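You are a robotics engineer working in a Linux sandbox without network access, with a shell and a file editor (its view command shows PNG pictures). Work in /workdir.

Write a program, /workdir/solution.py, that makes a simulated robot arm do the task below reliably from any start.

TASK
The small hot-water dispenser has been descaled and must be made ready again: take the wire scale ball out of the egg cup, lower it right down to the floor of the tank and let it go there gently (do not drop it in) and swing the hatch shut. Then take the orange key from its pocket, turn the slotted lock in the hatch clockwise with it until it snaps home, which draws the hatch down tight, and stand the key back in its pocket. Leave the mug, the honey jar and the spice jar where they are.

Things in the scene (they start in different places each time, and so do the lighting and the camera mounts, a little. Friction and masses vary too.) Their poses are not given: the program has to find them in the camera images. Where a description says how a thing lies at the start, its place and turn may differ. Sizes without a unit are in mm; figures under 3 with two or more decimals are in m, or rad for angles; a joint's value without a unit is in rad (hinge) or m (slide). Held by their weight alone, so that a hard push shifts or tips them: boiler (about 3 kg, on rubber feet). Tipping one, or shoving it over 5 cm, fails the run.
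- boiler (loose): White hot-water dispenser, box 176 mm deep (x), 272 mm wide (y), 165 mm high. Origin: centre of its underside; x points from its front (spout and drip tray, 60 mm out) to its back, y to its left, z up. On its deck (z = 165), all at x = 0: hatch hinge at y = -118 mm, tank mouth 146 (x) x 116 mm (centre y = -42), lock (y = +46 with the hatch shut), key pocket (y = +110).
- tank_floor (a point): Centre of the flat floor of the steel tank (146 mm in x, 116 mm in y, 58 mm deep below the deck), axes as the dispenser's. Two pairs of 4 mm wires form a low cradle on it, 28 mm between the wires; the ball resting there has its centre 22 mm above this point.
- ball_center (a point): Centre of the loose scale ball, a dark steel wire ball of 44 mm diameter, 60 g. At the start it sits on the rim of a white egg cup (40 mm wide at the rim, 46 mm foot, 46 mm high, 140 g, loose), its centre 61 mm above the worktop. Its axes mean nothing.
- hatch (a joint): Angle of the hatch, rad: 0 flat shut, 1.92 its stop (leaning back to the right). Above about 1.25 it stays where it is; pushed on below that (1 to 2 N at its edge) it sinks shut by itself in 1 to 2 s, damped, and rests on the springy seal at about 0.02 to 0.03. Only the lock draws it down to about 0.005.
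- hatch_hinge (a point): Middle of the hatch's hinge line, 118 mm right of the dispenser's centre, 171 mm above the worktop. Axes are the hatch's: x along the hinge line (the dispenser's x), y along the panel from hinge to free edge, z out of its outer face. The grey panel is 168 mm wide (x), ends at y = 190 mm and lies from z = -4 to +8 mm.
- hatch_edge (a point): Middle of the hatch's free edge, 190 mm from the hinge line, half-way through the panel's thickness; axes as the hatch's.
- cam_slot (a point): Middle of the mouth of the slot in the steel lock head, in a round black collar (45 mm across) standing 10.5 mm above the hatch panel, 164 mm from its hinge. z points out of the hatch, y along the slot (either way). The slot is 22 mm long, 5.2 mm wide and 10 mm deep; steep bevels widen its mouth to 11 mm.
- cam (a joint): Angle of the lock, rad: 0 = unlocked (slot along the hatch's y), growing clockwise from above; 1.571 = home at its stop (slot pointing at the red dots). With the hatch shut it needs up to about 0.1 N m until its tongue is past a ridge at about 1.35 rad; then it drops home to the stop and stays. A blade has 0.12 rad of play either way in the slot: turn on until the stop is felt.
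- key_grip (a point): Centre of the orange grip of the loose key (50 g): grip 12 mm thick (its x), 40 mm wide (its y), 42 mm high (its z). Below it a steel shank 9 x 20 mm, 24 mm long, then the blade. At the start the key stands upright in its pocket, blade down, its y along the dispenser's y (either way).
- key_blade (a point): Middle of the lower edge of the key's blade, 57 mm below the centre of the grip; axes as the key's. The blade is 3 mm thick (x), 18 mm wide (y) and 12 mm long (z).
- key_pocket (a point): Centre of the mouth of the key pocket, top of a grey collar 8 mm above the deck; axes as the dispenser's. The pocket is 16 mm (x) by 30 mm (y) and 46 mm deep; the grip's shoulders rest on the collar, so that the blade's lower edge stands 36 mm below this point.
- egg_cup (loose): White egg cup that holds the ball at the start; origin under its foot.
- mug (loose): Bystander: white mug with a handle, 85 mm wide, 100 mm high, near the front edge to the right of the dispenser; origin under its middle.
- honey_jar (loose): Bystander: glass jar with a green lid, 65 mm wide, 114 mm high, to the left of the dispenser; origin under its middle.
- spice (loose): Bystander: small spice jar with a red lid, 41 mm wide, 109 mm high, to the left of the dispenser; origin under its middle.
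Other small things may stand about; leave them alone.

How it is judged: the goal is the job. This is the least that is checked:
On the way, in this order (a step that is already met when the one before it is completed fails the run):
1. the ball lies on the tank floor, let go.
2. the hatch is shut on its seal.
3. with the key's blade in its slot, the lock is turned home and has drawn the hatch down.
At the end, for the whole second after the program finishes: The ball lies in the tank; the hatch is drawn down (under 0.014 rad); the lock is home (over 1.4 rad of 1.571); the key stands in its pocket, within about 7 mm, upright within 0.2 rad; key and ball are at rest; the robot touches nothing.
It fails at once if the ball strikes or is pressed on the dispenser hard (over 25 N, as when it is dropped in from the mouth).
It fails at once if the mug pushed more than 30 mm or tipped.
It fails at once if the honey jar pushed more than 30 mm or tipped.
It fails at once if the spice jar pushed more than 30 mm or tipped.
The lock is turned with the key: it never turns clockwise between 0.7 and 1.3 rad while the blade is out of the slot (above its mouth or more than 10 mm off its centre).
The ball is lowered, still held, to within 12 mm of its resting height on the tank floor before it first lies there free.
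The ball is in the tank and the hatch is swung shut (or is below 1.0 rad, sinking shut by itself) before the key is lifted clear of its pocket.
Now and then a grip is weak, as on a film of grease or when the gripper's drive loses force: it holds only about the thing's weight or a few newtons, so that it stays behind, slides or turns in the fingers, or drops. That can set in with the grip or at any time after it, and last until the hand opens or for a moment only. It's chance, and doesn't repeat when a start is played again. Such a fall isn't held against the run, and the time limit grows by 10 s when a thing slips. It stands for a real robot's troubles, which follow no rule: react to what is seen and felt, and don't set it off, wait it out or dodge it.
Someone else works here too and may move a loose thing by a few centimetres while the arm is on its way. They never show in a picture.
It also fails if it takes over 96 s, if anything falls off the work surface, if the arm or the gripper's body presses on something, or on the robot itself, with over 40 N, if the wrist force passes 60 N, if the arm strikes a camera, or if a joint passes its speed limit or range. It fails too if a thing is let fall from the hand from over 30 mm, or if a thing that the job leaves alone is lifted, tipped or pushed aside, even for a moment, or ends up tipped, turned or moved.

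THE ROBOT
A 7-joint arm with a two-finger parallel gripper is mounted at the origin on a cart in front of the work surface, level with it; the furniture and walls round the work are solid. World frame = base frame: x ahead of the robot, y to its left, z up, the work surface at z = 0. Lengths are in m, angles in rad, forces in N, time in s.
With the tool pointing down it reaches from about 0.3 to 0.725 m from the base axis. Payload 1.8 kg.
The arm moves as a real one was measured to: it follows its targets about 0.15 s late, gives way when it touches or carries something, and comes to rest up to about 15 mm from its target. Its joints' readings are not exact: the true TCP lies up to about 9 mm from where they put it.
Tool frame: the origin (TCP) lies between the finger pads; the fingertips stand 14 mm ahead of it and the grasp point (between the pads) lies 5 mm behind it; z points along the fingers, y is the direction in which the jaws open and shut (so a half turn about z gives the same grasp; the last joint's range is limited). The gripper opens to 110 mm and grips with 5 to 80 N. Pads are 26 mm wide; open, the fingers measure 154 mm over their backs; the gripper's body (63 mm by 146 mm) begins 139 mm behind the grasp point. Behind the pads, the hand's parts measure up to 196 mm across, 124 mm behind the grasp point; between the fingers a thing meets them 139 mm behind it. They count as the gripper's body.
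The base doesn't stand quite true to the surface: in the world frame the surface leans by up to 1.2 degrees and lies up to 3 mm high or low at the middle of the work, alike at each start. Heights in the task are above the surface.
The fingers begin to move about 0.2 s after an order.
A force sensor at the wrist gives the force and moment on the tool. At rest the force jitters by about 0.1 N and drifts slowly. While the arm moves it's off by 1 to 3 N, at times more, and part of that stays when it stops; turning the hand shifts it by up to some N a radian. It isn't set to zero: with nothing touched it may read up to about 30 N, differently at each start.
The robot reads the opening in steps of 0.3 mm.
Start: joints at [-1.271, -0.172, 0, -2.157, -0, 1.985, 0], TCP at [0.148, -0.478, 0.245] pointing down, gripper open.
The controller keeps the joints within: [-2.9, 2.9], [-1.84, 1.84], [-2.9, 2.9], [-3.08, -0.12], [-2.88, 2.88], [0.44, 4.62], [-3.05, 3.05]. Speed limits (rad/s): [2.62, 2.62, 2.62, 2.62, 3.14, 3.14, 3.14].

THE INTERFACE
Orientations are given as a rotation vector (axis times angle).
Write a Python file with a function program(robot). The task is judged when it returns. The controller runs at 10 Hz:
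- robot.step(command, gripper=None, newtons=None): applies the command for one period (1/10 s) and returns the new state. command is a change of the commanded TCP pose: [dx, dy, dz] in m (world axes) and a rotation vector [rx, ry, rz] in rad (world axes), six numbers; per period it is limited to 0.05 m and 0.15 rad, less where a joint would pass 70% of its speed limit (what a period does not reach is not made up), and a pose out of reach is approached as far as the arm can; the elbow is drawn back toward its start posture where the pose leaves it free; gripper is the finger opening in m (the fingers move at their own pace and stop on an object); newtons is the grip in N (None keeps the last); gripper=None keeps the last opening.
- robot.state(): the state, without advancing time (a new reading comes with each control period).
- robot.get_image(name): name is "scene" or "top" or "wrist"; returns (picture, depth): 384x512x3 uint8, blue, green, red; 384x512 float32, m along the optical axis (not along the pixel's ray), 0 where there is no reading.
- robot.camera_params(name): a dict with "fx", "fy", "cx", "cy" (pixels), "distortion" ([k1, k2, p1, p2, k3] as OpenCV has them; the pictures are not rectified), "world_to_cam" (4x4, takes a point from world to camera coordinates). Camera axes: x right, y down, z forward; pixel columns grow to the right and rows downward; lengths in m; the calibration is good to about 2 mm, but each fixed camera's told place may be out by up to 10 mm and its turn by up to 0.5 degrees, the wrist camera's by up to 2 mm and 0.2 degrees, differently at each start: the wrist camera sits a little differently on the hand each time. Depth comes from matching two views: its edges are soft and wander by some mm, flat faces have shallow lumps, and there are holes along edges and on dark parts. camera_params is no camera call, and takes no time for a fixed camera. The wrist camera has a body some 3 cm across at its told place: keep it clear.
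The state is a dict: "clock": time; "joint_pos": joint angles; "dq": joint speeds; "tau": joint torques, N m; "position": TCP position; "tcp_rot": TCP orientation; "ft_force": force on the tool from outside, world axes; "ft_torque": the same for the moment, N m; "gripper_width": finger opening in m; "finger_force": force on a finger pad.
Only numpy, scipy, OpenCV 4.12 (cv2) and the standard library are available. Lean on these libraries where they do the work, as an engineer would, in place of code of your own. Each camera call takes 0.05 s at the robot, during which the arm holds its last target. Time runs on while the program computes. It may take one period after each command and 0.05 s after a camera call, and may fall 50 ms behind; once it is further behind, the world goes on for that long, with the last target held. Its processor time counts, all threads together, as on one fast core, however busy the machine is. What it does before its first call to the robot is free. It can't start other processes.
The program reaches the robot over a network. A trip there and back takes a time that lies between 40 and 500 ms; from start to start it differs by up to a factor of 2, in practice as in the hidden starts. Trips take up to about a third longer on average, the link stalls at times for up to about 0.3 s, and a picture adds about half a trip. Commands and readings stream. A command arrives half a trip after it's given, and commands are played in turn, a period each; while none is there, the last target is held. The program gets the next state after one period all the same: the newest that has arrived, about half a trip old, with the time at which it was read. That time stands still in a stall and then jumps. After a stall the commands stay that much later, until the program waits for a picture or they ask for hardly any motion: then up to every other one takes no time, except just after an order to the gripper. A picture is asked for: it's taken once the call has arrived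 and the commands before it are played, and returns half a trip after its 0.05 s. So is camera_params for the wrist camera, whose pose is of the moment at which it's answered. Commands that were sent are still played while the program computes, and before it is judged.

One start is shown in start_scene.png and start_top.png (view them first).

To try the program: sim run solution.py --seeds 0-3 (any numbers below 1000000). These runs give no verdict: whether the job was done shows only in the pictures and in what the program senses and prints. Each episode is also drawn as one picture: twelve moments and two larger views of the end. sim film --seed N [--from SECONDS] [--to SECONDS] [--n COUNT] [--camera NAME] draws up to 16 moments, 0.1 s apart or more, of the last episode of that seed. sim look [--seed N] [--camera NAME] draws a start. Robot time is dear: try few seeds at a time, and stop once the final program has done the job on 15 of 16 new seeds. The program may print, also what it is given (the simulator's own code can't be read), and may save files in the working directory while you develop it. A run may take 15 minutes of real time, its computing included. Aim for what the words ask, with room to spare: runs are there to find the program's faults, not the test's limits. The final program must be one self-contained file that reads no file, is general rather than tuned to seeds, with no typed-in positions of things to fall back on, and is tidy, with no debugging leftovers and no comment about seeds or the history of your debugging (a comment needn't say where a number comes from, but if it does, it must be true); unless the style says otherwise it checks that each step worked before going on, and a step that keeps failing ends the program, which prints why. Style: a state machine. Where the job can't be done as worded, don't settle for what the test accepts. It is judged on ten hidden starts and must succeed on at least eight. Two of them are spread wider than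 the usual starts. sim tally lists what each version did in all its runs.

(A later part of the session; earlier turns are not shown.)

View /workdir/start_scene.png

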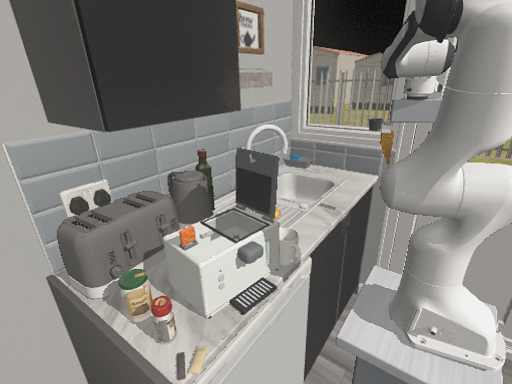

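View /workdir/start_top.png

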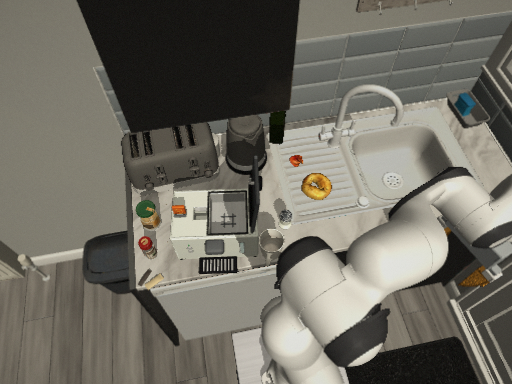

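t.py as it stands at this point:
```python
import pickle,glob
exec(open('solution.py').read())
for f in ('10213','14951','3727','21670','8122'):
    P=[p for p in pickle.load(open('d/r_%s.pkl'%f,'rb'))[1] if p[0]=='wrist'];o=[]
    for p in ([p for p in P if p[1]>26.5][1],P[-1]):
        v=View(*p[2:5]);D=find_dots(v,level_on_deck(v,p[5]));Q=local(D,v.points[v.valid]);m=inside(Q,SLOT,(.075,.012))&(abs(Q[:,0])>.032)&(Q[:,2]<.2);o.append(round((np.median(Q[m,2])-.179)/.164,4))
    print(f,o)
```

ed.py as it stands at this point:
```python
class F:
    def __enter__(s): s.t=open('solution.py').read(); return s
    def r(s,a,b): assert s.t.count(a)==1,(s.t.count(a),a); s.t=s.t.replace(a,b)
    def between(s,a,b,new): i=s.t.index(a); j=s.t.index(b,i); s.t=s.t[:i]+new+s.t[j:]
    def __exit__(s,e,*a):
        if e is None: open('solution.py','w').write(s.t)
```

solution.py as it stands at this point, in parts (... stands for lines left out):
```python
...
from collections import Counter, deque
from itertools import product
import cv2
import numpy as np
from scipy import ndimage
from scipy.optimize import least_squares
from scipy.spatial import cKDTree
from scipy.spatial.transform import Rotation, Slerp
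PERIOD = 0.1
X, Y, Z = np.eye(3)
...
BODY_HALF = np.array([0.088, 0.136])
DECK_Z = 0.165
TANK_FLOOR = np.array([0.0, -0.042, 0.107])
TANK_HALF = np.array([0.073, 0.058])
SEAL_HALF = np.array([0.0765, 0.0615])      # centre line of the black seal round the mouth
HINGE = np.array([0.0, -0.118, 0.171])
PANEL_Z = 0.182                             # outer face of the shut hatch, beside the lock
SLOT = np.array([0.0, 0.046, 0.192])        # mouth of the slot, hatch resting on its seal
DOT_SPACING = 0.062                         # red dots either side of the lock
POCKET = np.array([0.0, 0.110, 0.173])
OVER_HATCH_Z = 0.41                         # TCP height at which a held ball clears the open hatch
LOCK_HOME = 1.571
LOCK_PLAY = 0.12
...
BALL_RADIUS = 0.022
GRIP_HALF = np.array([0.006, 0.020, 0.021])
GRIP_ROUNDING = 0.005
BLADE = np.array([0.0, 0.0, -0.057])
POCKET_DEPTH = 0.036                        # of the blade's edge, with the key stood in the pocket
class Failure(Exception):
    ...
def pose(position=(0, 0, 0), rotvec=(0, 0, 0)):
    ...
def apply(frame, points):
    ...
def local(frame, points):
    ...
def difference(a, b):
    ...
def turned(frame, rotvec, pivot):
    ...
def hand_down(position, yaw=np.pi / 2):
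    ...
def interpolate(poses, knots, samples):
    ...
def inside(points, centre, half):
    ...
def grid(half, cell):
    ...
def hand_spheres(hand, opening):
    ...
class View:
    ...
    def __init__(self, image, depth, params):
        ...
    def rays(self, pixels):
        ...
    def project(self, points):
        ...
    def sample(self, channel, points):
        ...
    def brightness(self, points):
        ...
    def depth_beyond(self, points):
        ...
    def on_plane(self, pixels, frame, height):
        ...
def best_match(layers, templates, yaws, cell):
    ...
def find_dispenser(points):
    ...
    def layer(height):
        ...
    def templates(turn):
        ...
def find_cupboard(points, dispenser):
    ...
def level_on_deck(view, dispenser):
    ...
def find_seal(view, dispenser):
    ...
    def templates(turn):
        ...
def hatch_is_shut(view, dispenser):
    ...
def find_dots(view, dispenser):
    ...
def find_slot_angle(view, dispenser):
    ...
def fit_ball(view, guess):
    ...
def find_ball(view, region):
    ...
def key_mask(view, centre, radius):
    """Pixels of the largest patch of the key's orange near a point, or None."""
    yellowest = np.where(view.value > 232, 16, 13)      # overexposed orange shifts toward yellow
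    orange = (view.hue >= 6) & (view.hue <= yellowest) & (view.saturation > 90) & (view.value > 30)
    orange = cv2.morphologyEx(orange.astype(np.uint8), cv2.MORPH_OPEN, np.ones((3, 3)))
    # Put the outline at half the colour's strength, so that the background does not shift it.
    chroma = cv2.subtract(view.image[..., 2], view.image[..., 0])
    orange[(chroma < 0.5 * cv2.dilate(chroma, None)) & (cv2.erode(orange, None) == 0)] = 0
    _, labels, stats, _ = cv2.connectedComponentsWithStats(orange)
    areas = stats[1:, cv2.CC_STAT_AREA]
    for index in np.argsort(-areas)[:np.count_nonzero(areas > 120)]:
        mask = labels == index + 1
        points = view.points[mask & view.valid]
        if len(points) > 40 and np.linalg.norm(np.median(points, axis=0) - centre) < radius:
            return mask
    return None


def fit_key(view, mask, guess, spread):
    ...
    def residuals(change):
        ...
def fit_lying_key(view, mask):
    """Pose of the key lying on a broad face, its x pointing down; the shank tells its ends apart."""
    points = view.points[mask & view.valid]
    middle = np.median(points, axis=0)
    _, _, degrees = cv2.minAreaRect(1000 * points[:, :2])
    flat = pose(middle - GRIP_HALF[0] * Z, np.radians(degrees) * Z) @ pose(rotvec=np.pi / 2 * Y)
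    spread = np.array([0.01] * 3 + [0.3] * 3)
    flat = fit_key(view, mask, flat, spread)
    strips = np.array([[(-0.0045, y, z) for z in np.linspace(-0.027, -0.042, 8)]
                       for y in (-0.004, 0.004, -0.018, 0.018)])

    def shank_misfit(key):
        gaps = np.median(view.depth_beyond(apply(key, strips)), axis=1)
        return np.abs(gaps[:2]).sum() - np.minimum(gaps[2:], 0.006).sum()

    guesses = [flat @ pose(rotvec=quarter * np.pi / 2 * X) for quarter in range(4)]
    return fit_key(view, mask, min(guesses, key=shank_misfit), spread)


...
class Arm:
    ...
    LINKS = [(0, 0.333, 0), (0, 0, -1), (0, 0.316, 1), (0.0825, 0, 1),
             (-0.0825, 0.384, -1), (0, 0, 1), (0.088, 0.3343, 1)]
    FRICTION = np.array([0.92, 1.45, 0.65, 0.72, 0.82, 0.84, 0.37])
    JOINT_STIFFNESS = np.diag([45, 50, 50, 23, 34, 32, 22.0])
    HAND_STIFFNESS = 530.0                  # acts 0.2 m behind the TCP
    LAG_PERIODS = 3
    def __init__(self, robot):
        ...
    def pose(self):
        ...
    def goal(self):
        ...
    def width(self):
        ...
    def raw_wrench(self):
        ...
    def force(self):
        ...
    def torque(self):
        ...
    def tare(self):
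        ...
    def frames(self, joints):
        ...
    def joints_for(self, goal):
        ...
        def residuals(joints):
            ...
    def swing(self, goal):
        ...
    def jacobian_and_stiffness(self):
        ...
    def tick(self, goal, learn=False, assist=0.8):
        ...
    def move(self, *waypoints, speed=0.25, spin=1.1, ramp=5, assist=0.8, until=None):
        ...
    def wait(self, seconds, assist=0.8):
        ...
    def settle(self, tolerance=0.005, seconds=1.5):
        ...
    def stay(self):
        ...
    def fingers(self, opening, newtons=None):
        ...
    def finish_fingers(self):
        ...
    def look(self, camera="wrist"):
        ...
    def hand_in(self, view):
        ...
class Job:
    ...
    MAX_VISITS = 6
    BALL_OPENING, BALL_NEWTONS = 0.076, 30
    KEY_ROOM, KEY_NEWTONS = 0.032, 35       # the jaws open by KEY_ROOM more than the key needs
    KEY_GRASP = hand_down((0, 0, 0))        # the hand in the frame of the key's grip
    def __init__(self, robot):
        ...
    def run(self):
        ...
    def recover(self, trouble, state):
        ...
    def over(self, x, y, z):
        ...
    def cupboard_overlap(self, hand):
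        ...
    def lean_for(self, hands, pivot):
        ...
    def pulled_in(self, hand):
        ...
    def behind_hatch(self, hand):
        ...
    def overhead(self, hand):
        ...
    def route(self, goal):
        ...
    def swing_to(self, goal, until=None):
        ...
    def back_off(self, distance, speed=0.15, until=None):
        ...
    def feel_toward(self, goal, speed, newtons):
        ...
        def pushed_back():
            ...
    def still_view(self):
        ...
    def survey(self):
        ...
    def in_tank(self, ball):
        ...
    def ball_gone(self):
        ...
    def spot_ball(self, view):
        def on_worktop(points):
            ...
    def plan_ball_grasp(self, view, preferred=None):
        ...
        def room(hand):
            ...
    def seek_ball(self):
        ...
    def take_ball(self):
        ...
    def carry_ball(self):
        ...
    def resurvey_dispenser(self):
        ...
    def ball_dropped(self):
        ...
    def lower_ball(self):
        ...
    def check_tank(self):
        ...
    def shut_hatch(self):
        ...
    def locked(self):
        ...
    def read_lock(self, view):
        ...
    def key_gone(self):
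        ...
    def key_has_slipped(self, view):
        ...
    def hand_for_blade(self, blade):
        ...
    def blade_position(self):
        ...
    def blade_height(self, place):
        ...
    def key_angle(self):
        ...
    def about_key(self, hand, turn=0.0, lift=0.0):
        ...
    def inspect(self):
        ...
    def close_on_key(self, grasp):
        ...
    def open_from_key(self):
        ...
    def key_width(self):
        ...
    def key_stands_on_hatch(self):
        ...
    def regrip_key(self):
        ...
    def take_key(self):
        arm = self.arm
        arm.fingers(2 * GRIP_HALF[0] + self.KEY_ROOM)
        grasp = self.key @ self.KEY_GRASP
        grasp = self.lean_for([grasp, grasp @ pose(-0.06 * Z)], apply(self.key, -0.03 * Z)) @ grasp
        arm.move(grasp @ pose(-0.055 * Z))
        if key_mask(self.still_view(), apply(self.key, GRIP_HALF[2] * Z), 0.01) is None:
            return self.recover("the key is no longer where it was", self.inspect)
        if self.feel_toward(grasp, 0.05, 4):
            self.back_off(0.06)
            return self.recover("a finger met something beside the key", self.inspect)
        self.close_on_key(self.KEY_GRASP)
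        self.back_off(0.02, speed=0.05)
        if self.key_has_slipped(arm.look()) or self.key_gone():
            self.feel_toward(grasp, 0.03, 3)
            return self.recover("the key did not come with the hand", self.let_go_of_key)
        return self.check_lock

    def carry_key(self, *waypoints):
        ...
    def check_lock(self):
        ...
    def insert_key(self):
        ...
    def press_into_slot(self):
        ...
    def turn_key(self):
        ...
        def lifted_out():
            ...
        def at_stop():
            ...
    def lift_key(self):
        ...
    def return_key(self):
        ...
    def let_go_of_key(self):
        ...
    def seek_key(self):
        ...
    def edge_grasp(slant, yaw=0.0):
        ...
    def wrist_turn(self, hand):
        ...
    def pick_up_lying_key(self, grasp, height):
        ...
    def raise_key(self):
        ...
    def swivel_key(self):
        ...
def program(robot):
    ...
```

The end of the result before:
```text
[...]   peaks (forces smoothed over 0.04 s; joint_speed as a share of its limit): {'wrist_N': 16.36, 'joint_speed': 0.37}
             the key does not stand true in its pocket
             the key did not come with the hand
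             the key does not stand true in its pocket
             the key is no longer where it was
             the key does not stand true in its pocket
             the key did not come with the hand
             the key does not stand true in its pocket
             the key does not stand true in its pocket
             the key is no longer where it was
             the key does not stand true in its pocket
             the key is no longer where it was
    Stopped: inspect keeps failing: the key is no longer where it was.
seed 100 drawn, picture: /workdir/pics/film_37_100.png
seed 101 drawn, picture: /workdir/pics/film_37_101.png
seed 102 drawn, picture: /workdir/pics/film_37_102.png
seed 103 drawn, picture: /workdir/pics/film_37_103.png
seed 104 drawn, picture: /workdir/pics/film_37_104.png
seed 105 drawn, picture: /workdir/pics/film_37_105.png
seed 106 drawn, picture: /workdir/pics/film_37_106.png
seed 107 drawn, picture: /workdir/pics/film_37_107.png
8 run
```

```bash
cd /workdir; sed -n '/^seed 107: /,/Stopped/p' d/f1.txt; sed -n '/^seed 100: /,/Done/p' d/f1.txt | tail -12
```

View /workdir/pics/film_37_107.png

```text
seed 107: ran (91.66 s, 0.57 s of it while the program computed)
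  peaks (forces smoothed over 0.04 s; joint_speed as a share of its limit): {'wrist_N': 16.36, 'joint_speed': 0.37}
  printed:
      0.0 s  survey
      0.4 s  seek_ball
      3.9 s  take_ball
     11.6 s  carry_ball
     17.1 s  lower_ball
     22.8 s  check_tank
     24.0 s  shut_hatch
     29.7 s  inspect
             the key does not stand true in its pocket
     31.4 s  take_key
             the key did not come with the hand
     38.0 s  let_go_of_key
     39.5 s  inspect
             the key does not stand true in its pocket
     41.2 s  take_key
             the key is no longer where it was
     42.8 s  inspect
             the key does not stand true in its pocket
     44.4 s  take_key
             the key did not come with the hand
     51.4 s  let_go_of_key
     52.9 s  inspect
             the key does not stand true in its pocket
     54.9 s  take_key
     61.0 s  check_lock
     63.2 s  insert_key
     66.8 s  turn_key
     71.6 s  lift_key
     72.8 s  check_lock
     76.0 s  return_key
     81.3 s  let_go_of_key
     82.8 s  inspect
             the key does not stand true in its pocket
     84.4 s  take_key
             the key is no longer where it was
     86.7 s  inspect
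             the key does not stand true in its pocket
     88.3 s  take_key
             the key is no longer where it was
    Stopped: inspect keeps failing: the key is no longer where it was.
     28.9 s  inspect
     30.5 s  take_key
     36.1 s  check_lock
     38.5 s  insert_key
             the key shifted as it was pressed in
     45.4 s  turn_key
     50.2 s  lift_key
     51.3 s  check_lock
     54.2 s  return_key
     59.2 s  let_go_of_key
     60.7 s  inspect
    Done: the ball is in the tank, the hatch is locked and the key is in its pocket.
```

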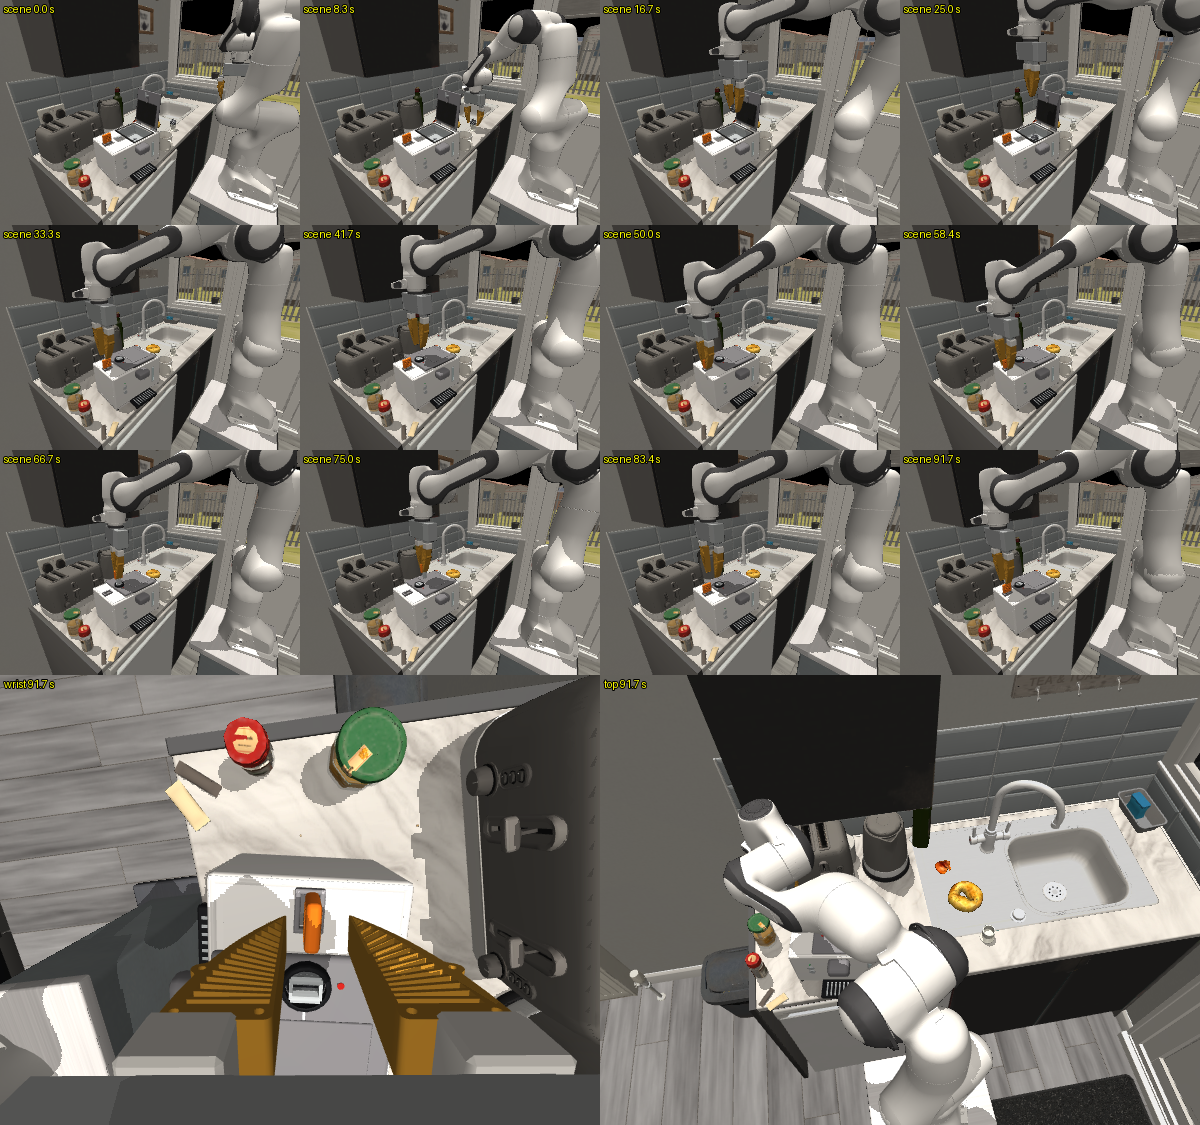

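```bash
cd /workdir; { cat solution.py hook.py; echo "
def turn_key(j): return None
Job.turn_key=Job.let_go_of_key=turn_key"; } > dev.py; sim run dev.py --seeds 107,100,105 > d/o.txt; grep -E 'seed|pkl|inhand|press|  the' d/o.txt; cat > t.py <<'E'
import pickle,re
exec(open('solution.py').read());np.set_printoptions(linewidth=200);rows=[]
for f in re.findall(r'd/r_\d+.pkl',open('d/o.txt').read()):
    P=[p for p in pickle.load(open(f,'rb'))[1] if p[0]=='wrist'];row=[]
    for p in (P[7],P[8],P[-1]):
        v=View(*p[2:5]);m=key_mask(v,apply(p[5],POCKET),.12);y,x=np.argwhere(m).mean(0).astype(int);o=v.image.copy();o[m]=(0,255,0);row+=[i[y-45:y+45,x-25:x+25] for i in(v.image,o)]
        if p is P[7]: print(f,v.image[y,x-10:x+10].T,v.hue[y,x-10:x+10],v.hue[250,140:200],v.value[250,140:200],sep='\n')
    rows.append(np.hstack(row))
cv2.imwrite('d/m.png',cv2.resize(np.vstack(rows),None,fx=4,fy=4,interpolation=0))
E
python3 t.py
```

View /workdir/d/m.png

```text
seed 107: ran (51.43 s, 0.58 s of it while the program computed)
    d/r_782.pkl
             the key does not stand true in its pocket
             the key is no longer where it was
             the key does not stand true in its pocket
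             the key is no longer where it was
             the key does not stand true in its pocket
          inhand [  0.7   0.7   5.5 -21.   -0.2]
          inhand [  0.8   0.9   5.7 -27.4  -0.4]
          press -10.0 -> -10.1 in 0.3s [-0.5 -0.3  2.3]
          inhand [  0.7   0.7   5.6 -43.2  -0.8]
seed 100: ran (43.24 s, 0.63 s of it while the program computed)
    d/r_19150.pkl
          inhand [ -0.3   0.7   1.3 -34.2   0.4]
          inhand [ -0.2   0.5   1.4 -29.5   0.1]
          press -9.3 -> -9.5 in 0.3s [-0.8  0.2  2.6]
          inhand [ -0.3   0.6   1.5 -55.8   0.1]
seed 105: ran (41.68 s, 0.67 s of it while the program computed)
    d/r_6870.pkl
          inhand [ 2.   0.1  1.1  9.8 -0.1]
          inhand [ 2.1  0.1  1.   8.8 -0.2]
          press -9.6 -> -9.8 in 0.3s [-0.3  0.   2.6]
          inhand [ 2.2  0.1  1.   1.1 -0.4]
seed 100 drawn, picture: /workdir/pics/film_40_100.png
seed 105 drawn, picture: /workdir/pics/film_40_105.png
seed 107 drawn, picture: /workdir/pics/film_40_107.png
d/r_782.pkl
[[130  90  82  77  76  71  63  36  23  31  38  44  47  52  51  53  48  46  44  38]
 [131  90  81  75  72  68  62  52  59  80  98 112 120 125 128 130 125 123 116 105]
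 [134  91  82  77  72  69  71  93 136 179 200 204 204 204 204 206 203 202 202 200]]
[  8   0 150 150 120 130 177   8  10  10  11  13  14  14  15  15  15  15  14  12]
[ 0 15 15 16 17 15 16 16 15 17 16 17 18 15 19 17 15 19 16 16 19 18 18 15 17 17 16 17 17 17 17 17 17 17 17 17 17 17 16 16 17 17 17 16 17 18 17 15 16 17 17 18 16 16 17 17 17 17 16 16]
[ 44  49  46  51  52  51  55  54  58  55  60  58  58  58  59  59  60  56  52  57  58  52  47  48  49  57  68  83  89  94 103 104 105 106 109 112 111 107 110 108 107 100 104  93  87  74  60  59  57
  53  54  55  63  74  85  95 103 101 108 108]
d/r_19150.pkl
[[ 86  85  79  71  70  70  71  72  83  87  93  98 100 102  97  98  97  88  81 128]
 [ 92  93  99 102 101  99  97 112 136 152 167 177 182 184 181 178 176 160 142 152]
 [ 89 105 140 161 162 150 151 191 235 244 246 246 246 246 246 246 247 247 239 212]]
[45 12 10 10 10 11 10 10 10 12 15 16 17 17 17 16 16 14 12  9]
[40 18 15 36 48 38 15 30 24 18 15 16 16 16 17 15 15 16 17 16 16 16 17 17 16 17 16 17 16 17 17 16 16 16 16 16 16 15 16 15 15 16 15 16 16 17 15 16 16 17 16 16 17 16 16 16 16 16 16 16]
[ 67  65  65  68  64  67  63  68  64  72  76  83  86  85  85  85  88  87  86  87  97 107 111 129 159 169 162 147 153 166 166 152 133 120 110 103  93  86  85  85  96 104 108 108 107 106 112 111 108
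 113 136 154 161 150 132 117 108 100  93  85]
d/r_6870.pkl
[[183 157 105  52  38  38  43  55  67  78  79  82  80  78  73  64  52  44  84 148]
 [183 158 101  57  73  90 103 127 146 165 170 174 172 167 162 145 125  98 100 150]
 [182 156  99  72 132 180 218 241 247 248 247 247 247 247 247 247 242 211 147 149]]
[ 90  75 110   8  11  11  10  12  13  15  16  17  17  16  15  13  12  10   8  45]
[60 30 30 25  6 17 24 13 17 16 16 18 16 15 18 17 17 17 17 17 18 17 17 17 16 17 16 16 17 18 16 17 16 17 17 17 17 17 17 17 17 17 16 16 16 17 16 16 18 17 18 17 16 17 17 19 15 17 17 17]
[28 26 30 39 39 38 34 38 44 52 54 58 62 65 64 63 61 58 59 61 58 63 63 62 60 61 63 79 82 86 88 87 90 93 94 92 92 96 94 88 89 90 93 90 83 77 73 69 66 66 66 67 67 71 75 80 83 83 87 87]
```

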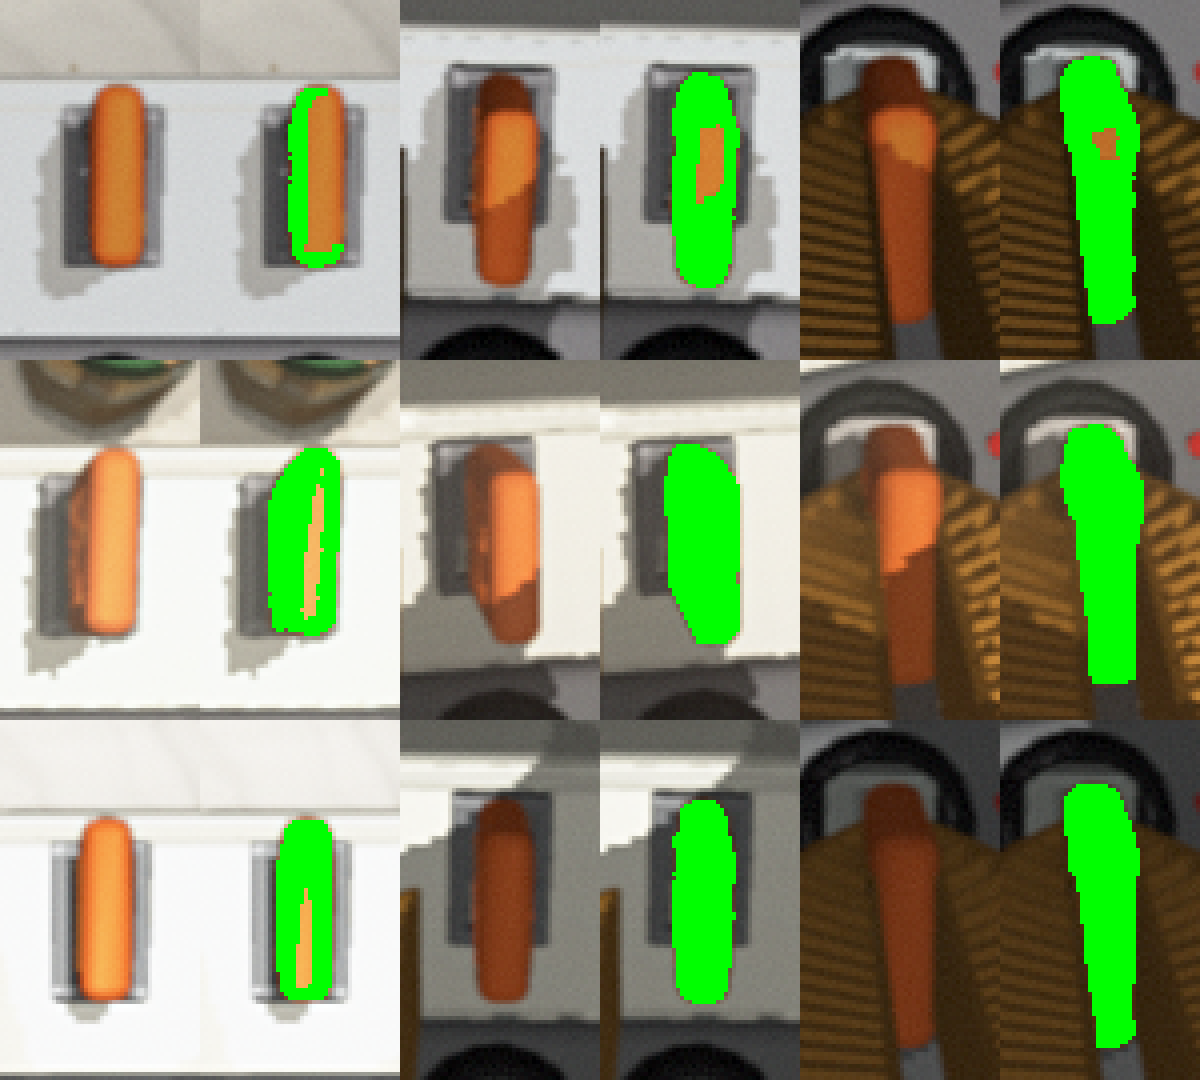

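```bash
cd /workdir; python3 - <<'E'
from ed import F
with F() as f:
    f.between("    yellowest =","    # Put the outline",'''    warm = (view.hue >= 6) & (view.hue <= 26) & (view.saturation > 90) & (view.value > 30)
    orange, bright = warm & (view.hue <= 13), warm & (view.value > 150)
    # A highlight is as yellow as the fingers are, but has bright orange round it.
    enclosed = cv2.morphologyEx(np.uint8(orange & bright), cv2.MORPH_CLOSE, np.ones((41, 41)))
    orange |= bright & (enclosed > 0)
    orange = cv2.morphologyEx(np.uint8(orange), cv2.MORPH_OPEN, np.ones((3, 3)))
''')
    f.r("apply(self.key, GRIP_HALF[2] * Z), 0.01)","apply(self.key, GRIP_HALF[2] * Z), 0.012)")
    f.r("Pose of the key lying on a broad face, its x pointing down; the shank tells its ends apart.","Pose of the key lying flat, its x pointing down; the shank tells its ends apart.")
E
sed -n 999,1002p solution.py; awk 'length>100{print FNR": "$0}' solution.py; cat > t.py <<'E'
import pickle,glob
exec(open('solution.py').read());np.set_printoptions(precision=1,suppress=True,linewidth=200);rows=[]
for f in sorted(glob.glob('d/r_*')):
    P=[p for p in pickle.load(open(f,'rb'))[1] if p[0]=='wrist' and p[1]>27];row=[];o1=[];o2=[]
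    for p in P:
        v=View(*p[2:5]);m=key_mask(v,apply(p[5],SLOT),.13)
        if m is None: o2.append(-1);continue
        y,x=np.argwhere(m).mean(0).astype(int).clip(45,330);o=v.image.copy();o[m]=o[m]//2+np.uint8((0,120,0));row.append(o[y-45:y+45,x-30:x+30])
        h=local(p[5],p[6][:3,3])
        if abs(h[2]-.275)<.006 and abs(h[1]-.015)<.01:
            D=find_dots(v,level_on_deck(v,p[5]));home=D@pose(POCKET+.021*Z);m=key_mask(v,apply(home,.021*Z),.022)
            if m is not None: print(f,difference(fit_key(v,m,home,np.array([.005]*3+[.05,.02,.2])),home)*1e3)
        if abs(h[2]-.249)<.004 and abs(h[1]-.11)<.01: o2.append(round(1e3*np.linalg.norm(np.median(v.points[m&v.valid],0)-apply(p[5],POCKET+.042*Z))))
    print('   ',o2);rows.append(np.hstack((row+[row[0]*0]*16)[:16]))
cv2.imwrite('d/m.png',cv2.resize(np.vstack(rows),None,fx=2,fy=2,interpolation=0))
E
python3 t.py
```

View /workdir/d/m.png

```text

    def regrip_key(self):
        """Take a fresh grip on the standing key, the fingers near enough to keep it from falling."""
        hand = self.arm.pose
1001:         """Take a fresh grip on the standing key, the fingers near enough to keep it from falling."""
d/r_10213.pkl [ 0.   0.6  0.1 -3.7 -6.3 -0.8]
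d/r_10213.pkl [ 2.2  1.5  0.1  3.1 -6.7 -0.7]
d/r_10213.pkl [ 1.7 -0.3  0.   0.8 -2.2 -4.4]
    []
d/r_14951.pkl [ 0.3  0.6  0.   2.2 -8.6  0.6]
d/r_14951.pkl [  1.1  -1.2   0.1  13.  -21.4   1.8]
    []
d/r_17659.pkl [-0.1  0.8 -0.   8.6 -1.7 -8.2]
    [4, -1, -1, 42, -1, -1]
d/r_19150.pkl [  0.6   0.6  -0.    4.   -5.2 -22.8]
    [7]
d/r_21670.pkl [-0.2  0.5 -0.2  5.8 -3.9 -4.3]
d/r_21670.pkl [  2.2  -1.1   0.1   6.2 -11.   -5.2]
    [6]
d/r_2467.pkl [-0.5  0.7 -0.   5.2  1.9  2.1]
    [5, -1, 46, -1]
d/r_3727.pkl [ 0.5  0.5  0.2 -8.7  8.4 -2.7]
d/r_3727.pkl [  1.7  -1.    0.2   3.3   9.4 -37.9]
    []
d/r_6870.pkl [ 0.4  0.6  0.1 12.7  3.3 17.1]
    [4]
d/r_782.pkl [  0.6  -0.1  -0.4   1.3 -11.4 -18.3]
d/r_782.pkl [  0.3   0.1  -0.2  13.3 -11.8 -18.9]
d/r_782.pkl [-0.   0.2 -0.4 14.9 -9.4 -0.1]
    []
d/r_8122.pkl [ 0.   0.1 -0.6  6.2 -7.8 -5.5]
d/r_8122.pkl [  3.1   3.8  -0.5   8.9 -27.6 -30.1]
d/r_8122.pkl [  1.2  -1.9  -0.5   3.5 -19.    0.6]
    [6, -1, 44, 10]
```

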